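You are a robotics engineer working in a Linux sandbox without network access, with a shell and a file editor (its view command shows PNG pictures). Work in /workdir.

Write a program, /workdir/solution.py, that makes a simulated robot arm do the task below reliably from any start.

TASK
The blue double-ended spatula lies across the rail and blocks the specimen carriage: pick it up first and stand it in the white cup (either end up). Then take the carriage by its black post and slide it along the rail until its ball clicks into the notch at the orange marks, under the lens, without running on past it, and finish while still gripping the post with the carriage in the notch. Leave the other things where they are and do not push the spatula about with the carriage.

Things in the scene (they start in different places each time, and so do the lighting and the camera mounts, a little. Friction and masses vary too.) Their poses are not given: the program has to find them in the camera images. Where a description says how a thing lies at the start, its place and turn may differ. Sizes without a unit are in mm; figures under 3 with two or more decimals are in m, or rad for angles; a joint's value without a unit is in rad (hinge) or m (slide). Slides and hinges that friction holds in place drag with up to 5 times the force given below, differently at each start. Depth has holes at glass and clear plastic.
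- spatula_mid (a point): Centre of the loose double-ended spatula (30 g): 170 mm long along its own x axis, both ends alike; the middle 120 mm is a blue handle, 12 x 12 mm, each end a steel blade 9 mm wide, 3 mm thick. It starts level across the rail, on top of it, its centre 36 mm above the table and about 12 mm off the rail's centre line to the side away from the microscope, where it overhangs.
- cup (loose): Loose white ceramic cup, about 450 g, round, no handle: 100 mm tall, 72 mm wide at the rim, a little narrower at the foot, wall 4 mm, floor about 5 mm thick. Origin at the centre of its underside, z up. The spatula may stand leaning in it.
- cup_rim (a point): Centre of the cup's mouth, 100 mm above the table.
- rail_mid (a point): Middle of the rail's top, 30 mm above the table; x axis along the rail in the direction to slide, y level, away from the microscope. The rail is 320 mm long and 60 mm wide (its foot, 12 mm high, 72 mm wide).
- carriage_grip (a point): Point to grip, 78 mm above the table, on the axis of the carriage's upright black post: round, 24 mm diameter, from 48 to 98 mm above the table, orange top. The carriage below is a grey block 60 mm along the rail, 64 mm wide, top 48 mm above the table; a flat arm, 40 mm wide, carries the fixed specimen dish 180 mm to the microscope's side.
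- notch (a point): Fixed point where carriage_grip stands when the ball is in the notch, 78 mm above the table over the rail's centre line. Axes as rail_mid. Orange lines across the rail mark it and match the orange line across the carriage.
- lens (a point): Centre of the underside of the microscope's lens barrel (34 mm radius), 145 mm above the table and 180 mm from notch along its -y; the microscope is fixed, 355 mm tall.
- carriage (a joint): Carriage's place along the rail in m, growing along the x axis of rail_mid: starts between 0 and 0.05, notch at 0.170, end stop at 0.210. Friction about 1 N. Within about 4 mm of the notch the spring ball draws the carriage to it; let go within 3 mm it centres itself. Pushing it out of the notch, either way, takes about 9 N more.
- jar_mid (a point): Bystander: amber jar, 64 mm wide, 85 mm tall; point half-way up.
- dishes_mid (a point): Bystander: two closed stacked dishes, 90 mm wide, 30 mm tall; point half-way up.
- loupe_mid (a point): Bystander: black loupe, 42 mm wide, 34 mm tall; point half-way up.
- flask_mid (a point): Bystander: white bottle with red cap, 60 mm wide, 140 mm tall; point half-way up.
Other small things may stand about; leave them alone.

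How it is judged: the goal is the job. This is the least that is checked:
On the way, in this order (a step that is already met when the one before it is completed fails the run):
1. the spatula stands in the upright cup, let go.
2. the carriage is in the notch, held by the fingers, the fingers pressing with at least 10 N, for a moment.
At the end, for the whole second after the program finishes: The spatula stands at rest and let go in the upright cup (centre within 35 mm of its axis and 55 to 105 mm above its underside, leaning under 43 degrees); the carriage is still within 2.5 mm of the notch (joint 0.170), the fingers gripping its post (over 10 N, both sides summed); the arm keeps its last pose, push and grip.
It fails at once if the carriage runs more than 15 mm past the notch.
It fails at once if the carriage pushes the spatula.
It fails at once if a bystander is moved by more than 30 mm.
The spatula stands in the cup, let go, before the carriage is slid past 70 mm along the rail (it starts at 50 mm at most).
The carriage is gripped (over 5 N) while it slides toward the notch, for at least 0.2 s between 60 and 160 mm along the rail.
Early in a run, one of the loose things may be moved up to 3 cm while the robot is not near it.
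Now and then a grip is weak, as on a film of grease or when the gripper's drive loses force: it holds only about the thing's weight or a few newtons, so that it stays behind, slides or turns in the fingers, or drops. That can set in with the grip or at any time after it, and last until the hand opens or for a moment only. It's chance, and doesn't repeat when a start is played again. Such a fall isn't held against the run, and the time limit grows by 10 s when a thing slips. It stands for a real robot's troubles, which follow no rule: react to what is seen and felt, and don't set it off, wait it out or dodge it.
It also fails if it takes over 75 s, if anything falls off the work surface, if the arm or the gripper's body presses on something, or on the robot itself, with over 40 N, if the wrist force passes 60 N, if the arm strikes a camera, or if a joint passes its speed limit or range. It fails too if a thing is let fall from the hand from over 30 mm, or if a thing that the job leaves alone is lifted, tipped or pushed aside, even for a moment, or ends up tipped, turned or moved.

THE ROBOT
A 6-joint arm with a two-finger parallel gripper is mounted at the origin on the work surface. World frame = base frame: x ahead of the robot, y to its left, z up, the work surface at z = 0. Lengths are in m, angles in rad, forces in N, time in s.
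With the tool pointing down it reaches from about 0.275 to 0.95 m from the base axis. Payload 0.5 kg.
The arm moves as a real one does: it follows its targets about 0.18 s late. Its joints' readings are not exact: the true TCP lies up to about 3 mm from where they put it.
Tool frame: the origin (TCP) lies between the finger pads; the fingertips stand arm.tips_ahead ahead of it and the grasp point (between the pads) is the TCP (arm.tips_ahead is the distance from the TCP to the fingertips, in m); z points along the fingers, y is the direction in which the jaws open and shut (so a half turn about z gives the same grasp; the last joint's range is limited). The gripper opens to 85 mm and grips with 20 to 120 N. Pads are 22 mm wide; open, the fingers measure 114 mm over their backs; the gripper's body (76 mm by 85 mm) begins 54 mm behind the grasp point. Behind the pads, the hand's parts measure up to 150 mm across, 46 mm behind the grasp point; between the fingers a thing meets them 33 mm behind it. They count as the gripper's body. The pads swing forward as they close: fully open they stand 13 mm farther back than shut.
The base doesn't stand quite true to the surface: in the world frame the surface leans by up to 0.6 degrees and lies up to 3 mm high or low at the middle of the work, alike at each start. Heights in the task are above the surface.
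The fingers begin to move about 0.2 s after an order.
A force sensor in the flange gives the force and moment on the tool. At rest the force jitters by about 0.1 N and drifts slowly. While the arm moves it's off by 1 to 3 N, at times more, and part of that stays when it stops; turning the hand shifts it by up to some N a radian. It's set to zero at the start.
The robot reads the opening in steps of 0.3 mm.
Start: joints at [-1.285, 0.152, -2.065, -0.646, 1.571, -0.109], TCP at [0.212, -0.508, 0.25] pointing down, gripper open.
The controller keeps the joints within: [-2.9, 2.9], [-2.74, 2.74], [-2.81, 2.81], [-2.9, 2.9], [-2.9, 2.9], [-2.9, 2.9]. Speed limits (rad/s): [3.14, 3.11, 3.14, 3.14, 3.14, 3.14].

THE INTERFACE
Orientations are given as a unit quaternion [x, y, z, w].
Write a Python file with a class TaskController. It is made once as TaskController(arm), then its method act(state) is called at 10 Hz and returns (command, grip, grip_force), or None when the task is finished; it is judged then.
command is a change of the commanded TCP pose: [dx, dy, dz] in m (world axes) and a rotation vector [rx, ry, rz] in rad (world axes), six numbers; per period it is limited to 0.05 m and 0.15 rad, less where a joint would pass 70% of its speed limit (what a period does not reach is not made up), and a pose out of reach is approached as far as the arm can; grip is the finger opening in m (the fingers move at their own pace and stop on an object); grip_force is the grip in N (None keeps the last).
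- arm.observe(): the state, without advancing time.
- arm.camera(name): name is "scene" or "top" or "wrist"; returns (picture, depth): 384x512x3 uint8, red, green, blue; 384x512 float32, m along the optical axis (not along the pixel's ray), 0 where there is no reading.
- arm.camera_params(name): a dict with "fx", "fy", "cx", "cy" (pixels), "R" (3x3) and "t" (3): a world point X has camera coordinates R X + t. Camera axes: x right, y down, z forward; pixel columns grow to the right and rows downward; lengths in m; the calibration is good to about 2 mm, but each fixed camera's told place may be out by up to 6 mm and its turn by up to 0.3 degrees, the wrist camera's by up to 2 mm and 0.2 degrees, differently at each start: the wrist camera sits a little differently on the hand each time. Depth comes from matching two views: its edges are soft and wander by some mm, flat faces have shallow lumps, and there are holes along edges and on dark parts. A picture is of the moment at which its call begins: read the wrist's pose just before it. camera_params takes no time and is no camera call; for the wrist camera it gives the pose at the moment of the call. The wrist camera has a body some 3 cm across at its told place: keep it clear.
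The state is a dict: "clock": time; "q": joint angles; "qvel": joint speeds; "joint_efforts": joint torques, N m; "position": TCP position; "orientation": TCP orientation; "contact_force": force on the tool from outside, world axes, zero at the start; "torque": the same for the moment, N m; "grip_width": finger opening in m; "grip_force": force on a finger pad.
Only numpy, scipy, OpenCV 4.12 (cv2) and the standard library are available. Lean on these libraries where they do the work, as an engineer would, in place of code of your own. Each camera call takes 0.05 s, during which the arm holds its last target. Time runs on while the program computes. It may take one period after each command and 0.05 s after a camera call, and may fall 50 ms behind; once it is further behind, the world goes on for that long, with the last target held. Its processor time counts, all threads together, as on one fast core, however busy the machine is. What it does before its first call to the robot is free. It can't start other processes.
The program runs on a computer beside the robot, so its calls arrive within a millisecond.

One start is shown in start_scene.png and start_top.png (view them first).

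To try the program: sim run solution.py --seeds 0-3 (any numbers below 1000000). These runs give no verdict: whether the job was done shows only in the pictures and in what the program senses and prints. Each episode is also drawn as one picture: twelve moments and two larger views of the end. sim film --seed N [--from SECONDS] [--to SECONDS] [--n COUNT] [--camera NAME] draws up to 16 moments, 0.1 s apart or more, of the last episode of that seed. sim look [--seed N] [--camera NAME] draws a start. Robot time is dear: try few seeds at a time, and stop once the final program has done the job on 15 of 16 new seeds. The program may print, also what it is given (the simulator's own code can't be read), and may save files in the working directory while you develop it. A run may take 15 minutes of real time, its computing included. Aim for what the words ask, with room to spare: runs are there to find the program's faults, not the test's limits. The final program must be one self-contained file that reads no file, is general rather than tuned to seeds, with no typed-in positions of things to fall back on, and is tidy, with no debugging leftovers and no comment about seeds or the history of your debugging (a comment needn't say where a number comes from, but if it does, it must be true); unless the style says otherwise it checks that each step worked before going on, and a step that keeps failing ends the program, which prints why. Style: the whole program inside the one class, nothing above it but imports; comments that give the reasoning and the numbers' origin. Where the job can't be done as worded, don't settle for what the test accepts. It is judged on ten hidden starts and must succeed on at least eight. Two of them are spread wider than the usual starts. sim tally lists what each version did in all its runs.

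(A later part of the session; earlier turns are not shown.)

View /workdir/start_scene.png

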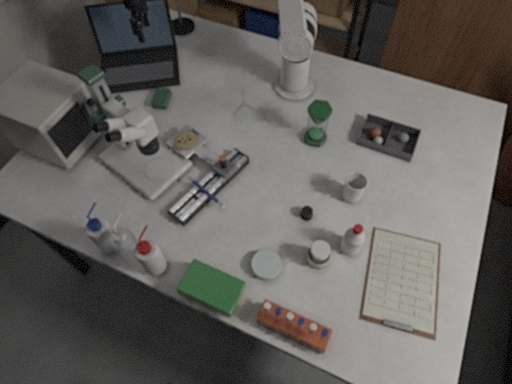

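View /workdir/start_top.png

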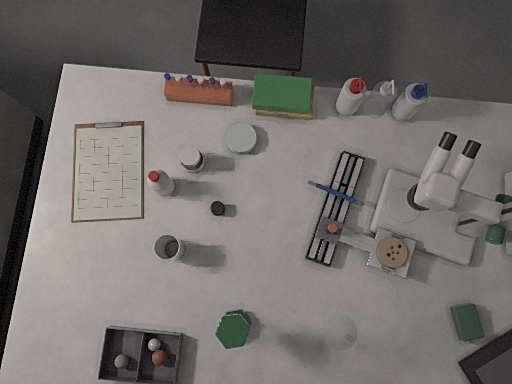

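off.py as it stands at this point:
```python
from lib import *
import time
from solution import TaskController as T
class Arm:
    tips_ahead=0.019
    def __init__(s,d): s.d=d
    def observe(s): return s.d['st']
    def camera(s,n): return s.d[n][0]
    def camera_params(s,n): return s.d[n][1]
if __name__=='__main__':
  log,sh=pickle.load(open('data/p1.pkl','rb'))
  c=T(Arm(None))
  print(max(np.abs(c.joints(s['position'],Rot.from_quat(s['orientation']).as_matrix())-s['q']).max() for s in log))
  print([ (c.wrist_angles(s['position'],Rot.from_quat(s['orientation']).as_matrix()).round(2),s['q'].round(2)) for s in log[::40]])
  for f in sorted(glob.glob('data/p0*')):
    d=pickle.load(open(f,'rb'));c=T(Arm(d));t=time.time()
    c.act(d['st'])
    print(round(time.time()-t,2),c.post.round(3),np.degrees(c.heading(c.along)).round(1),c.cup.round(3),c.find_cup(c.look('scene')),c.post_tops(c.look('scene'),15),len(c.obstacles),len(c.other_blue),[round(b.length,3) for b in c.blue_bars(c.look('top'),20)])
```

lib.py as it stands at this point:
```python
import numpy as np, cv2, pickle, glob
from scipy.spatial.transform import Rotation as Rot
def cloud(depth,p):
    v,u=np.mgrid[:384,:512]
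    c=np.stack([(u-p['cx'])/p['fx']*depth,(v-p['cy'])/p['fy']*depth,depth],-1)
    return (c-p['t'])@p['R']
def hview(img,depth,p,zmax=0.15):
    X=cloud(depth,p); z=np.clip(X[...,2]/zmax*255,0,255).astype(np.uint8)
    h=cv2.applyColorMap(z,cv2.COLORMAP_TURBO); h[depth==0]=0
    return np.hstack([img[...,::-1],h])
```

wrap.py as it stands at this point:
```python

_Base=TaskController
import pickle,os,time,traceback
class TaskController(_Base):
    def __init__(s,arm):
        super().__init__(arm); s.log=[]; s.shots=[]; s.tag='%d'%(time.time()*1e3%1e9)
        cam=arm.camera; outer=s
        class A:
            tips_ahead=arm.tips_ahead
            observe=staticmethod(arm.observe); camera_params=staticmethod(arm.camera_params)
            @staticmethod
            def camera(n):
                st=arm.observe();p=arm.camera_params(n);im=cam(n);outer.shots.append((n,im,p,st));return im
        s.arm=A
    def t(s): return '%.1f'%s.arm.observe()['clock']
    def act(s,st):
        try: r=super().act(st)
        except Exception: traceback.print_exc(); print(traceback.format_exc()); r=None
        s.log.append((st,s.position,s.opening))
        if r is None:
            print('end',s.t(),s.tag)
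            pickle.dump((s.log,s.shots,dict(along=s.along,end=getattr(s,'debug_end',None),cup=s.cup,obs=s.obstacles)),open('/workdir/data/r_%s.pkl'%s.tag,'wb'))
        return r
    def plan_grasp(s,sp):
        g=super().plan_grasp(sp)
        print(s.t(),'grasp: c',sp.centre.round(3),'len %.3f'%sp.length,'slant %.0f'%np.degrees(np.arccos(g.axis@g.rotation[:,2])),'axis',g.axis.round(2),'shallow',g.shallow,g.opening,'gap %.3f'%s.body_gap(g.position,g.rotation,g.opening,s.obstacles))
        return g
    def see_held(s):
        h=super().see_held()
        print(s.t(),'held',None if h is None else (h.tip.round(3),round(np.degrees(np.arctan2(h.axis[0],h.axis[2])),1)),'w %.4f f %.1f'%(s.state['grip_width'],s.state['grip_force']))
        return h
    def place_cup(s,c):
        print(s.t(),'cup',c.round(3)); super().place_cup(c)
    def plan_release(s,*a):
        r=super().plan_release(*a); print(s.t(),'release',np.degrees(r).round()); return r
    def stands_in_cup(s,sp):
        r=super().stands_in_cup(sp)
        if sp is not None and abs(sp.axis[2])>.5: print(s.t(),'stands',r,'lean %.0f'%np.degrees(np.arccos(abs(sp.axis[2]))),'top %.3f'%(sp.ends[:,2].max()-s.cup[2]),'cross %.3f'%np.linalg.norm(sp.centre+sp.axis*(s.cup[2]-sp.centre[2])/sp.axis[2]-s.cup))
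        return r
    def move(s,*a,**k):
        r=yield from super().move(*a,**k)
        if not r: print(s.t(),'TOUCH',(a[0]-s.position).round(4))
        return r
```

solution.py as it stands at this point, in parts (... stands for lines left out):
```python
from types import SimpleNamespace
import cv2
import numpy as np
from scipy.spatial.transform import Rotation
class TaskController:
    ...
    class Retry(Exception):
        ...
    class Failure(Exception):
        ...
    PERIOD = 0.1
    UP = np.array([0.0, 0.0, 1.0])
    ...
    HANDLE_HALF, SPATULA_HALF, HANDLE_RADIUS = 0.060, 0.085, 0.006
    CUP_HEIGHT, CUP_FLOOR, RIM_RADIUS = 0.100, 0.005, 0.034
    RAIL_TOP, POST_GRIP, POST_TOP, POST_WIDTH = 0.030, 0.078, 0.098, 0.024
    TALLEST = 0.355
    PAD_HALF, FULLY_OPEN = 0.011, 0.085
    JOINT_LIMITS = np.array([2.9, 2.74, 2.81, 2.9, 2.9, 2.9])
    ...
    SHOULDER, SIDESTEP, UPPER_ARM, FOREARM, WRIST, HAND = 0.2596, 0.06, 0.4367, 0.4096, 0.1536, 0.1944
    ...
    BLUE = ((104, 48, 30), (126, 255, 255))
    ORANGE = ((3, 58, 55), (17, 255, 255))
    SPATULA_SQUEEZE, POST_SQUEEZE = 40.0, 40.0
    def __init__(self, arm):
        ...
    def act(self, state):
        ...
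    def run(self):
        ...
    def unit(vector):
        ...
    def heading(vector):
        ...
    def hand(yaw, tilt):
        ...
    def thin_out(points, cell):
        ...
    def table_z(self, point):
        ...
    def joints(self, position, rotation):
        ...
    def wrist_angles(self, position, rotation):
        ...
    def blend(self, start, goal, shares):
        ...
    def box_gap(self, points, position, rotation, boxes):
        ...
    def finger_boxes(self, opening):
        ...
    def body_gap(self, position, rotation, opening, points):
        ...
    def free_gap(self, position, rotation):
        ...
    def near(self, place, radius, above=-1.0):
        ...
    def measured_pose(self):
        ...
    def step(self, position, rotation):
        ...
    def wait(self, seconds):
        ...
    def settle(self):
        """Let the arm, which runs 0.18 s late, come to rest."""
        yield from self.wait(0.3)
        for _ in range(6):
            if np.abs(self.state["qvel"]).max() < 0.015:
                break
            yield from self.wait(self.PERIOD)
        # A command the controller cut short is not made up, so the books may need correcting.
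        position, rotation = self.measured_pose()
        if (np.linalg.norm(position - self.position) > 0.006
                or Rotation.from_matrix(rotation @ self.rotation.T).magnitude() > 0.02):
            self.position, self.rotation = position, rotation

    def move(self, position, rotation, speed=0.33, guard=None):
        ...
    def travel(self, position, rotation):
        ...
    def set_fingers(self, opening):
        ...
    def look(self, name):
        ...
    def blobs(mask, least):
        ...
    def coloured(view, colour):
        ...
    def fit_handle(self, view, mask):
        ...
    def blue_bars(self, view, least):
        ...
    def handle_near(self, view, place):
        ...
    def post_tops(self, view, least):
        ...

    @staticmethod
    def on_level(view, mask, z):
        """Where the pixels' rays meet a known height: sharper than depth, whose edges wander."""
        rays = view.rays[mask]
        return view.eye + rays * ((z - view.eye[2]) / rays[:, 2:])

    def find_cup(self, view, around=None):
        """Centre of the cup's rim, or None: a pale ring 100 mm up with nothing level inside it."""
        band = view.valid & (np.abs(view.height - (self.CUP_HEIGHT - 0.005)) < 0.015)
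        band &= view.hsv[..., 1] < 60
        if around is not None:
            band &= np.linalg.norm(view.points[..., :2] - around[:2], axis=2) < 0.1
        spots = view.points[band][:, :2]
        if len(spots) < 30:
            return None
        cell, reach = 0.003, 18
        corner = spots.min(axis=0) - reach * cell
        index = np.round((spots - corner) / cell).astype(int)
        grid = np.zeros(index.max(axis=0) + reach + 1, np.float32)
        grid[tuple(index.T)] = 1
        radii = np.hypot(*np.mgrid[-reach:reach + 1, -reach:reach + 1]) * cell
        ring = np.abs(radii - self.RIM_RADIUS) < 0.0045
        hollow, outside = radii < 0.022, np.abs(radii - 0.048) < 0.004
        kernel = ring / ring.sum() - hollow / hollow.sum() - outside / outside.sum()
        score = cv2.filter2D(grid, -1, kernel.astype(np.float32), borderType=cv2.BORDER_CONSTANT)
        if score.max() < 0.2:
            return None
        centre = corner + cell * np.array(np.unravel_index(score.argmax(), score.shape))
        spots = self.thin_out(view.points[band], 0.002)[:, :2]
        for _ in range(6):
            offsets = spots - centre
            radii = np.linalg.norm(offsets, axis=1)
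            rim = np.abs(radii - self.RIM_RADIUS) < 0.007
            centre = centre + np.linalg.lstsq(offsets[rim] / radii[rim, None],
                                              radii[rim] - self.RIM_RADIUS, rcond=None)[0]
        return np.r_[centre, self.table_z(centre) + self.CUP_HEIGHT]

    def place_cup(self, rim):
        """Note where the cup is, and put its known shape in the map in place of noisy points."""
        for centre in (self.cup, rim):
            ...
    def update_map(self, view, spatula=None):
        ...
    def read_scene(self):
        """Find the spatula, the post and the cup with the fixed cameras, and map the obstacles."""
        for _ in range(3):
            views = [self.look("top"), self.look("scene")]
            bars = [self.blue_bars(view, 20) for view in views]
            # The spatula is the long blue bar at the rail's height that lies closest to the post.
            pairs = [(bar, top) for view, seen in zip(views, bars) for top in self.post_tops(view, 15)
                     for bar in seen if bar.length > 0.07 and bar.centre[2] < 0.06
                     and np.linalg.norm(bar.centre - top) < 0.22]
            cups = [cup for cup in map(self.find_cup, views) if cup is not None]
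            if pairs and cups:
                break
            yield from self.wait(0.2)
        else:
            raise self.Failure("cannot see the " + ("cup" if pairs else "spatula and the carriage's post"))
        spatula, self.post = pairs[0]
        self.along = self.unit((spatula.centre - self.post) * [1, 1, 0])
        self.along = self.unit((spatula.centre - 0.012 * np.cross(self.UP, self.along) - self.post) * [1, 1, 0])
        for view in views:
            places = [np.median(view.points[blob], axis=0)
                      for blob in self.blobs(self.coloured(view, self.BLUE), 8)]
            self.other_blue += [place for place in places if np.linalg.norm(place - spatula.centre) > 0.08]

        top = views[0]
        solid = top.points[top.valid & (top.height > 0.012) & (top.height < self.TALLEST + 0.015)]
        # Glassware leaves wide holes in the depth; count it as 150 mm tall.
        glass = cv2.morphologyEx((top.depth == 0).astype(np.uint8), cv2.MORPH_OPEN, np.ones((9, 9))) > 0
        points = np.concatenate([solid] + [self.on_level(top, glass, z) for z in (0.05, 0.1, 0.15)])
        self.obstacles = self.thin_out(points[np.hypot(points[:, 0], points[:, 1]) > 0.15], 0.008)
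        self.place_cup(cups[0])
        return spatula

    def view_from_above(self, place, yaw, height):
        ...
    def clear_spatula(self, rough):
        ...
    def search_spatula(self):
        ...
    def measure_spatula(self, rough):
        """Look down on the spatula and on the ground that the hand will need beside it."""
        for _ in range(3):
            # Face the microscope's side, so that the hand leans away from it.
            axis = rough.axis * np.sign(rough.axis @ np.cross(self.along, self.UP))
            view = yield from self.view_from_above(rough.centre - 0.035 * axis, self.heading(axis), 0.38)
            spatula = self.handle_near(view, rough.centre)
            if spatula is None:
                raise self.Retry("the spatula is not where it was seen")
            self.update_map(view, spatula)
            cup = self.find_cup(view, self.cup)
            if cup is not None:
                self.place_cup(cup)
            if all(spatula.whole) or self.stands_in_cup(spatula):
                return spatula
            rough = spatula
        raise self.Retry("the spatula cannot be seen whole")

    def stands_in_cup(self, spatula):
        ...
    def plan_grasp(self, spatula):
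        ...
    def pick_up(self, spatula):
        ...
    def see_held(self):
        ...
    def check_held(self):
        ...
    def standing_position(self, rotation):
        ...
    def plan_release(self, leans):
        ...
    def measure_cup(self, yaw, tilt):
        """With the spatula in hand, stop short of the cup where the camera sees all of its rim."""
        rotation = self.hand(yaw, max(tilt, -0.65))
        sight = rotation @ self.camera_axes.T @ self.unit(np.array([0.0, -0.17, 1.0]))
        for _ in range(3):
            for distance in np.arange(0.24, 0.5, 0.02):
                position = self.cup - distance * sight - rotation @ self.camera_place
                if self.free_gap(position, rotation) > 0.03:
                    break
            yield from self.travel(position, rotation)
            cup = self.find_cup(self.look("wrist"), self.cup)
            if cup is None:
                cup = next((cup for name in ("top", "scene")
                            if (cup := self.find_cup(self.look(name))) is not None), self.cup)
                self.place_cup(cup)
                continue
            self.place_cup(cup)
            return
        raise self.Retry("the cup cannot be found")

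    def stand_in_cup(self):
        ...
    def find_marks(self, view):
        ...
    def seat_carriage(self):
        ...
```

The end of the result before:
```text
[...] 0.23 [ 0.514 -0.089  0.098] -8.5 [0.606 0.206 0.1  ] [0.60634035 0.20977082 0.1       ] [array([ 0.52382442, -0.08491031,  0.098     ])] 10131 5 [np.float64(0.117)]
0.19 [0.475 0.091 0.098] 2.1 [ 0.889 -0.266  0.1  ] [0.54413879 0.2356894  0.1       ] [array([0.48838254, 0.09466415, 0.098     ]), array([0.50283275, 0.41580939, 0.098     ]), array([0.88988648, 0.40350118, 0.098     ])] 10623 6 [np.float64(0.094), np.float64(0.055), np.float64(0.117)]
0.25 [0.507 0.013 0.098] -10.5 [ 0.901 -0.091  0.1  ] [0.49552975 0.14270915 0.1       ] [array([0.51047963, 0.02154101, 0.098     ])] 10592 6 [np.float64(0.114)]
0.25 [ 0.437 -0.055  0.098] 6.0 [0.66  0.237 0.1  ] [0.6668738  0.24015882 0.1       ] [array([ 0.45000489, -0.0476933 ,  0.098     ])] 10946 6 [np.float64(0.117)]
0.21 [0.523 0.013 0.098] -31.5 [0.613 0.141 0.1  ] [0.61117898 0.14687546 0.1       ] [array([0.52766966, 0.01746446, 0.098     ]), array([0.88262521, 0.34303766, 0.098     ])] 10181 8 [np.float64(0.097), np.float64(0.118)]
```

```bash
cd /workdir; python3 - <<'E'
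s=open('solution.py').read()
a=s.index('    def find_cup(');b=s.index('        for _ in range(6):\n            offsets = spots - centre')
s=s[:a]+'''    def find_cup(self, view, around=None):
        """Centre of the cup's rim, or None: a pale ring 100 mm up that is hollow.

        The jar's lid and the bottles' necks fill their rings, which rules them out.
        """
        tall = view.valid & (view.height > self.CUP_HEIGHT - 0.025) & (view.height < 0.18)
        if around is not None:
            tall &= np.linalg.norm(view.points[..., :2] - around[:2], axis=2) < 0.1
        band = tall & (view.height < self.CUP_HEIGHT + 0.01) & (view.hsv[..., 1] < 60)
        if band.sum() < 30:
            return None
        cell, reach = 0.004, 14
        corner = view.points[tall][:, :2].min(axis=0) - reach * cell
        shape = np.round((view.points[tall][:, :2].max(axis=0) - corner) / cell).astype(int) + reach + 1
        radii = np.hypot(*np.mgrid[-reach:reach + 1, -reach:reach + 1]) * cell

        def share(mask, zone):
            grid = np.zeros(shape, np.float32)
            grid[tuple(np.round((view.points[mask][:, :2] - corner) / cell).astype(int).T)] = 1
            return cv2.filter2D(grid, -1, zone / zone.sum(), borderType=cv2.BORDER_CONSTANT)

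        score = (share(band, np.abs(radii - self.RIM_RADIUS) < 0.005) - 2 * share(tall, radii < 0.022)
                 - share(tall, np.abs(radii - 0.049) < 0.004))
        self.dbg=score
        if score.max() < 0.25:
            return None
        centre = corner + cell * np.array(np.unravel_index(score.argmax(), score.shape))
        spots = self.thin_out(view.points[band & (view.height > self.CUP_HEIGHT - 0.018)], 0.002)[:, :2]
'''+s[b:]
open('solution.py','w').write(s)
E
cat > off2.py <<'E'
from off import *
for f in sorted(glob.glob('data/p0*')):
    d=pickle.load(open(f,'rb'));c=T(Arm(d))
    for n in ('top','scene'):
        r=c.find_cup(c.look(n));S=c.dbg.copy();i,j=np.unravel_index(S.argmax(),S.shape);m=S.max();S[max(i-12,0):i+12,max(j-12,0):j+12]=0
        print(n,r if r is None else r.round(3),'%.2f %.2f'%(m,S.max()),end='   ')
    print()
E
python3 off2.py
```

```text
top [0.564 0.298 0.1  ] 0.44 0.19   scene [0.566 0.292 0.1  ] 0.60 0.25   
top [0.651 0.235 0.1  ] 0.48 0.18   scene [0.643 0.24  0.1  ] 0.58 0.24   
top [0.513 0.304 0.1  ] 0.37 0.21   scene [0.515 0.301 0.1  ] 0.53 0.26   
top [0.547 0.164 0.1  ] 0.39 0.15   scene [0.549 0.171 0.1  ] 0.46 0.20   
top [0.387 0.288 0.1  ] 0.36 0.20   scene [0.389 0.293 0.1  ] 0.53 0.20   
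top [0.605 0.205 0.1  ] 0.36 0.17   scene [0.606 0.209 0.1  ] 0.46 0.21   
top [0.538 0.231 0.1  ] 0.35 0.20   scene [0.544 0.236 0.1  ] 0.50 0.23   
top [0.51  0.139 0.1  ] 0.31 0.19   scene [0.495 0.143 0.1  ] 0.37 0.24   
top [0.659 0.237 0.1  ] 0.39 0.18   scene [0.667 0.24  0.1  ] 0.54 0.24   
top [0.613 0.141 0.1  ] 0.44 0.12   scene [0.611 0.147 0.1  ] 0.58 0.22
```

```bash
cd /workdir; python3 - <<'E'
s=open('solution.py').read()
s=s.replace('''    def find_cup(self, view, around=None):
        """Centre of the cup's rim, or None: a pale ring 100 mm up that is hollow.

        The jar's lid and the bottles' necks fill their rings, which rules them out.
        """
''','''    def find_cup(self, views, around=None):
        """Centre of the cup's rim from the picture that shows it best, or None."""
        rings = [self.best_ring(view, around) for view in views]
        return max(rings, key=lambda ring: ring[0])[1]

    def best_ring(self, view, around):
        """Score and centre of the best pale, hollow ring 100 mm up; the centre is None if poor.

        The jar's lid and the bottles' necks fill their rings. In the fixed cameras the cup
        scored 0.31 to 0.60 and other things up to 0.26.
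        """
''')
s=s.replace('''        if band.sum() < 30:
            return None''','''        if band.sum() < 30:
            return 0.0, None''')
s=s.replace('''        self.dbg=score
        if score.max() < 0.25:
            return None''','''        if score.max() < 0.27:
            return 0.0, None''')
s=s.replace("        return np.r_[centre, self.table_z(centre) + self.CUP_HEIGHT]","        return score.max(), np.r_[centre, self.table_z(centre) + self.CUP_HEIGHT]")
s=s.replace('''            cups = [cup for cup in map(self.find_cup, views) if cup is not None]
            if pairs and cups:''','''            cup = self.find_cup(views)
            if pairs and cup is not None:''')
s=s.replace("self.place_cup(cups[0])","self.place_cup(cup)")
s=s.replace("cup = self.find_cup(view, self.cup)","cup = self.find_cup([view], self.cup)")
s=s.replace('''            cup = self.find_cup(self.look("wrist"), self.cup)
            if cup is None:
                cup = next((cup for name in ("top", "scene")
                            if (cup := self.find_cup(self.look(name))) is not None), self.cup)
                self.place_cup(cup)
                continue
            self.place_cup(cup)
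            return
''','''            cup = self.find_cup([self.look("wrist")], self.cup)
            if cup is not None:
                self.place_cup(cup)
                return
            cup = self.find_cup([self.look("top"), self.look("scene")])
            if cup is not None:
                self.place_cup(cup)
''')
open('solution.py','w').write(s)
E
cat >> wrap.py <<'E'
    def best_ring(s,v,a):
        r=super().best_ring(v,a)
        if a is not None: print('   ring score %.2f'%r[0])
        return r
E
cat solution.py wrap.py > dev.py; sim run dev.py --seeds 1
```

```text
seed 1: ran (12.06 s, 0.06 s of it while the program computed)
  peaks (forces smoothed over 0.04 s; joint_speed as a share of its limit): {'wrist_N': 1.48, 'joint_speed': 0.41}
  printed:
    0.1 cup [0.566 0.291 0.1  ]
       ring score 0.00
    3.4 grasp: c [ 0.598 -0.052  0.034] len 0.118 slant 50 axis [ 0.09 -1.   -0.01] shallow False 0.036 gap 0.024
    7.2 held (array([ 0.095, -0.002,  0.09 ]), np.float64(49.7)) w 0.0110 f 43.7
    7.2 release [270. -36.]
       ring score 0.00
    9.4 cup [0.59  0.282 0.104]
       ring score 0.00
    10.1 cup [0.589 0.283 0.104]
       ring score 0.00
    10.8 cup [0.589 0.281 0.104]
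    10.6 s: the cup cannot be found
    Stopped at 10.6 s: the cup cannot be found, and the spatula cannot be put down
    end 10.8 216843265
seed 1 drawn, picture: /workdir/pics/film_12_1.png
1 run
```

```bash
cd /workdir; cat > show.py <<'E'
from lib import *
import sys
f=sorted(glob.glob('data/r_*'))[-1] if len(sys.argv)<2 else 'data/r_%s.pkl'%sys.argv[1]
log,sh,info=pickle.load(open(f,'rb'))
w=[]
for s in sh:
    if s[0]=='wrist':
        i=hview(*s[1],s[2],0.2).copy();cv2.putText(i,'%.1f'%s[3]['clock'],(5,20),0,.7,(0,255,255),2);w.append(i)
if len(sys.argv)>2: w=w[int(sys.argv[2]):]
w=w[:10]
if len(w)%2:w.append(w[0]*0)
cv2.imwrite('m.png',np.vstack([np.hstack(w[i:i+2]) for i in range(0,len(w),2)]))
E
python3 show.py
```

View /workdir/m.png

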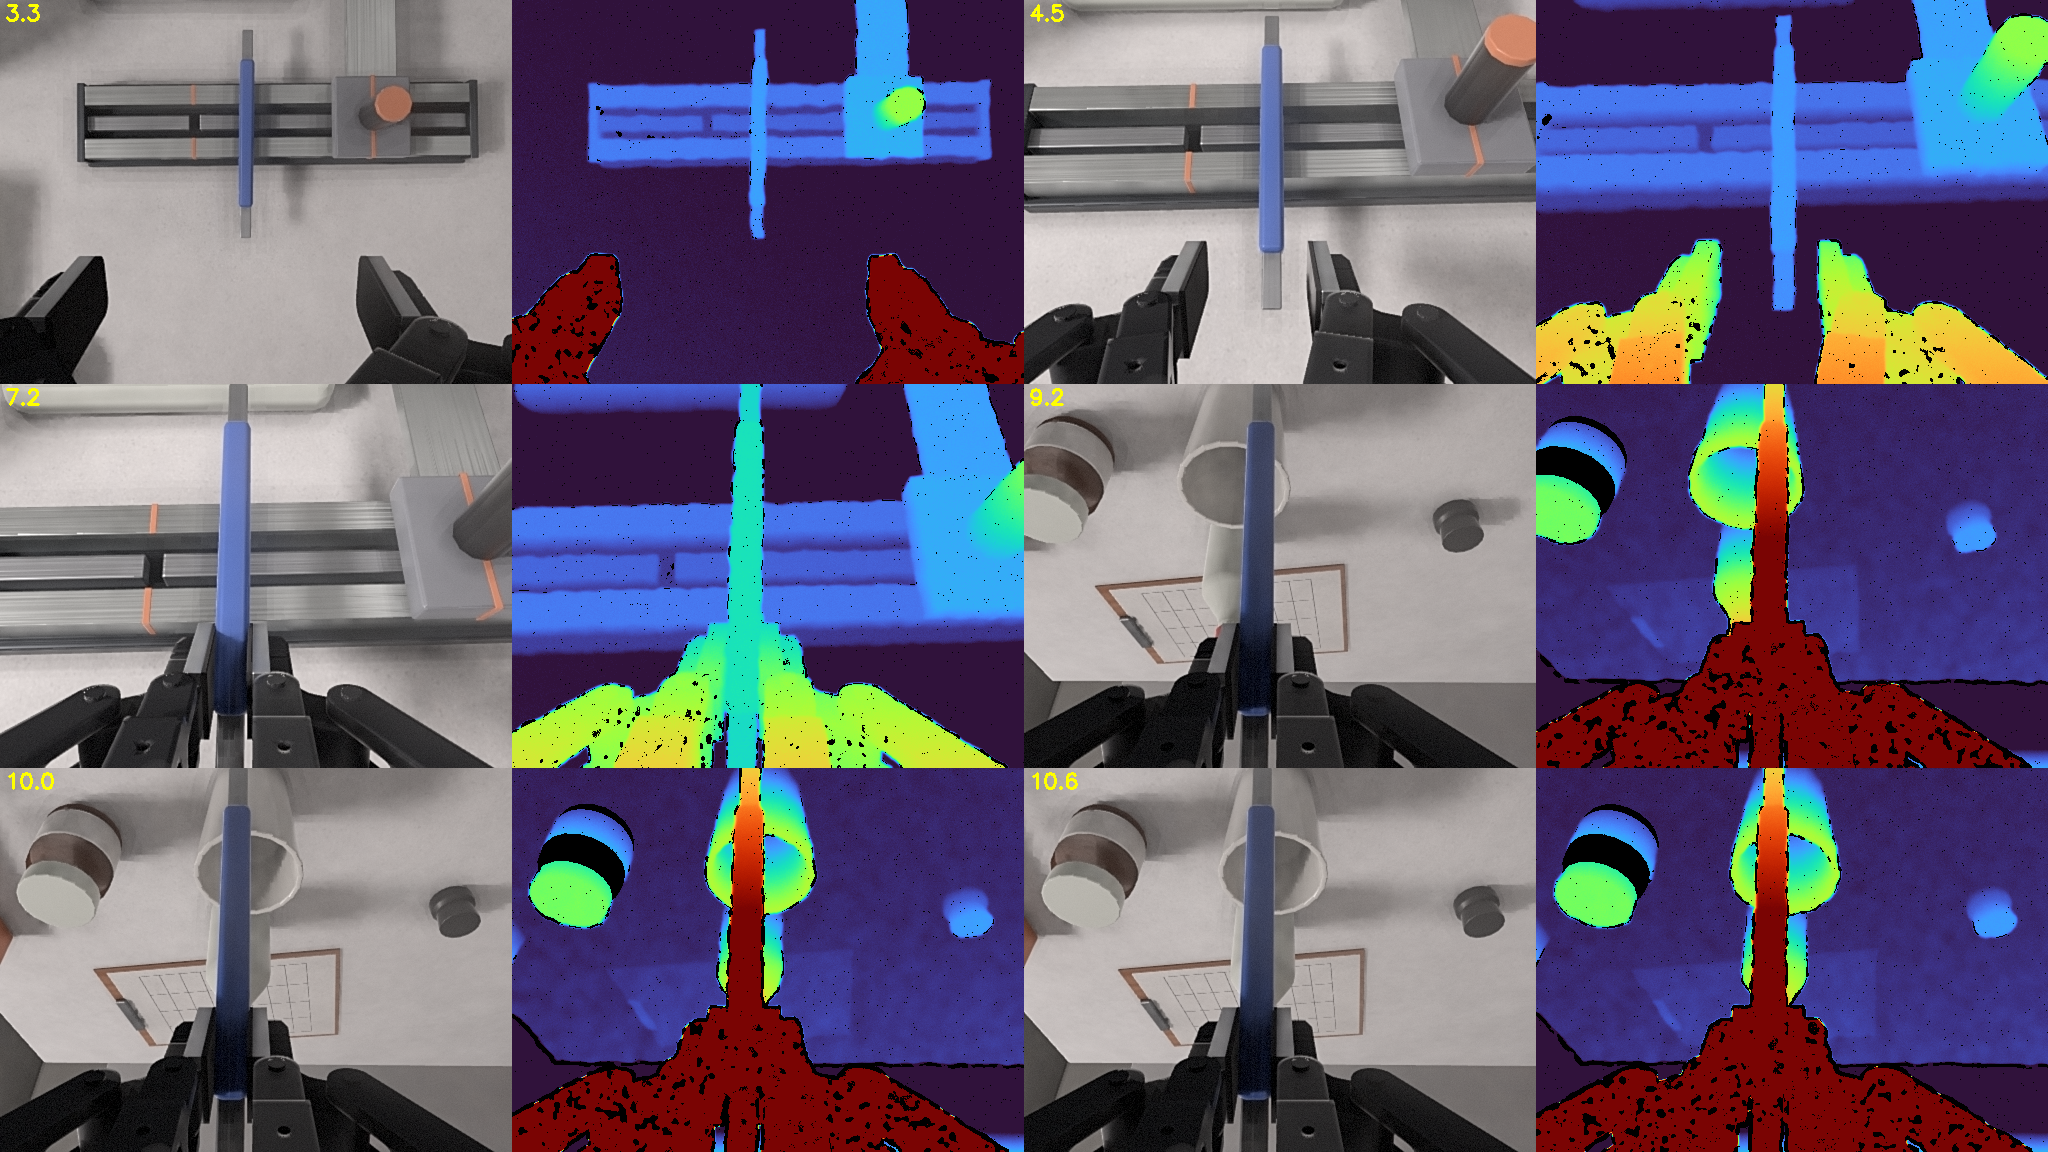

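```bash
cd /workdir; cat > off3.py <<'E'
from off import *
import sys
f=sorted(glob.glob('data/r_*'))[-1]
log,sh,info=pickle.load(open(f,'rb'))
out=[]
for n,im,p,st in sh:
    if n!='wrist' or st['clock']<9: continue
    c=T(Arm({'st':st,'wrist':(im,p)}));v=c.look('wrist');print(c.table)
    m=v.valid&(v.height>.075)&(v.height<.18)
    sharp=(cv2.dilate(v.depth,np.ones((3,3)))-cv2.erode(v.depth,np.ones((3,3))))<0.012
    for mm in (m,m&sharp):
        I=np.zeros((400,400,3),np.uint8);P=v.points[mm];h=v.height[mm]
        ij=((P[:,:2]-info['cup'][:2])*2000+200).astype(int);k=((ij>=0)&(ij<400)).all(1);o=np.argsort(h[k])
        I[ij[k][o,0],ij[k][o,1]]=cv2.applyColorMap(np.clip((h[k][o]-.075)/.04*255,0,255).astype(np.uint8),cv2.COLORMAP_TURBO)[:,0]
        cv2.circle(I,(200,200),68,(255,255,255));out.append(I)
cv2.imwrite('m.png',np.hstack(out[:4]))
E
python3 off3.py
```

View /workdir/m.png

```text
[-0.00300427  0.01444902  0.00180071]
[-0.00326404  0.01456584  0.0020094 ]
[-0.00311902  0.01411699  0.00207784]
```

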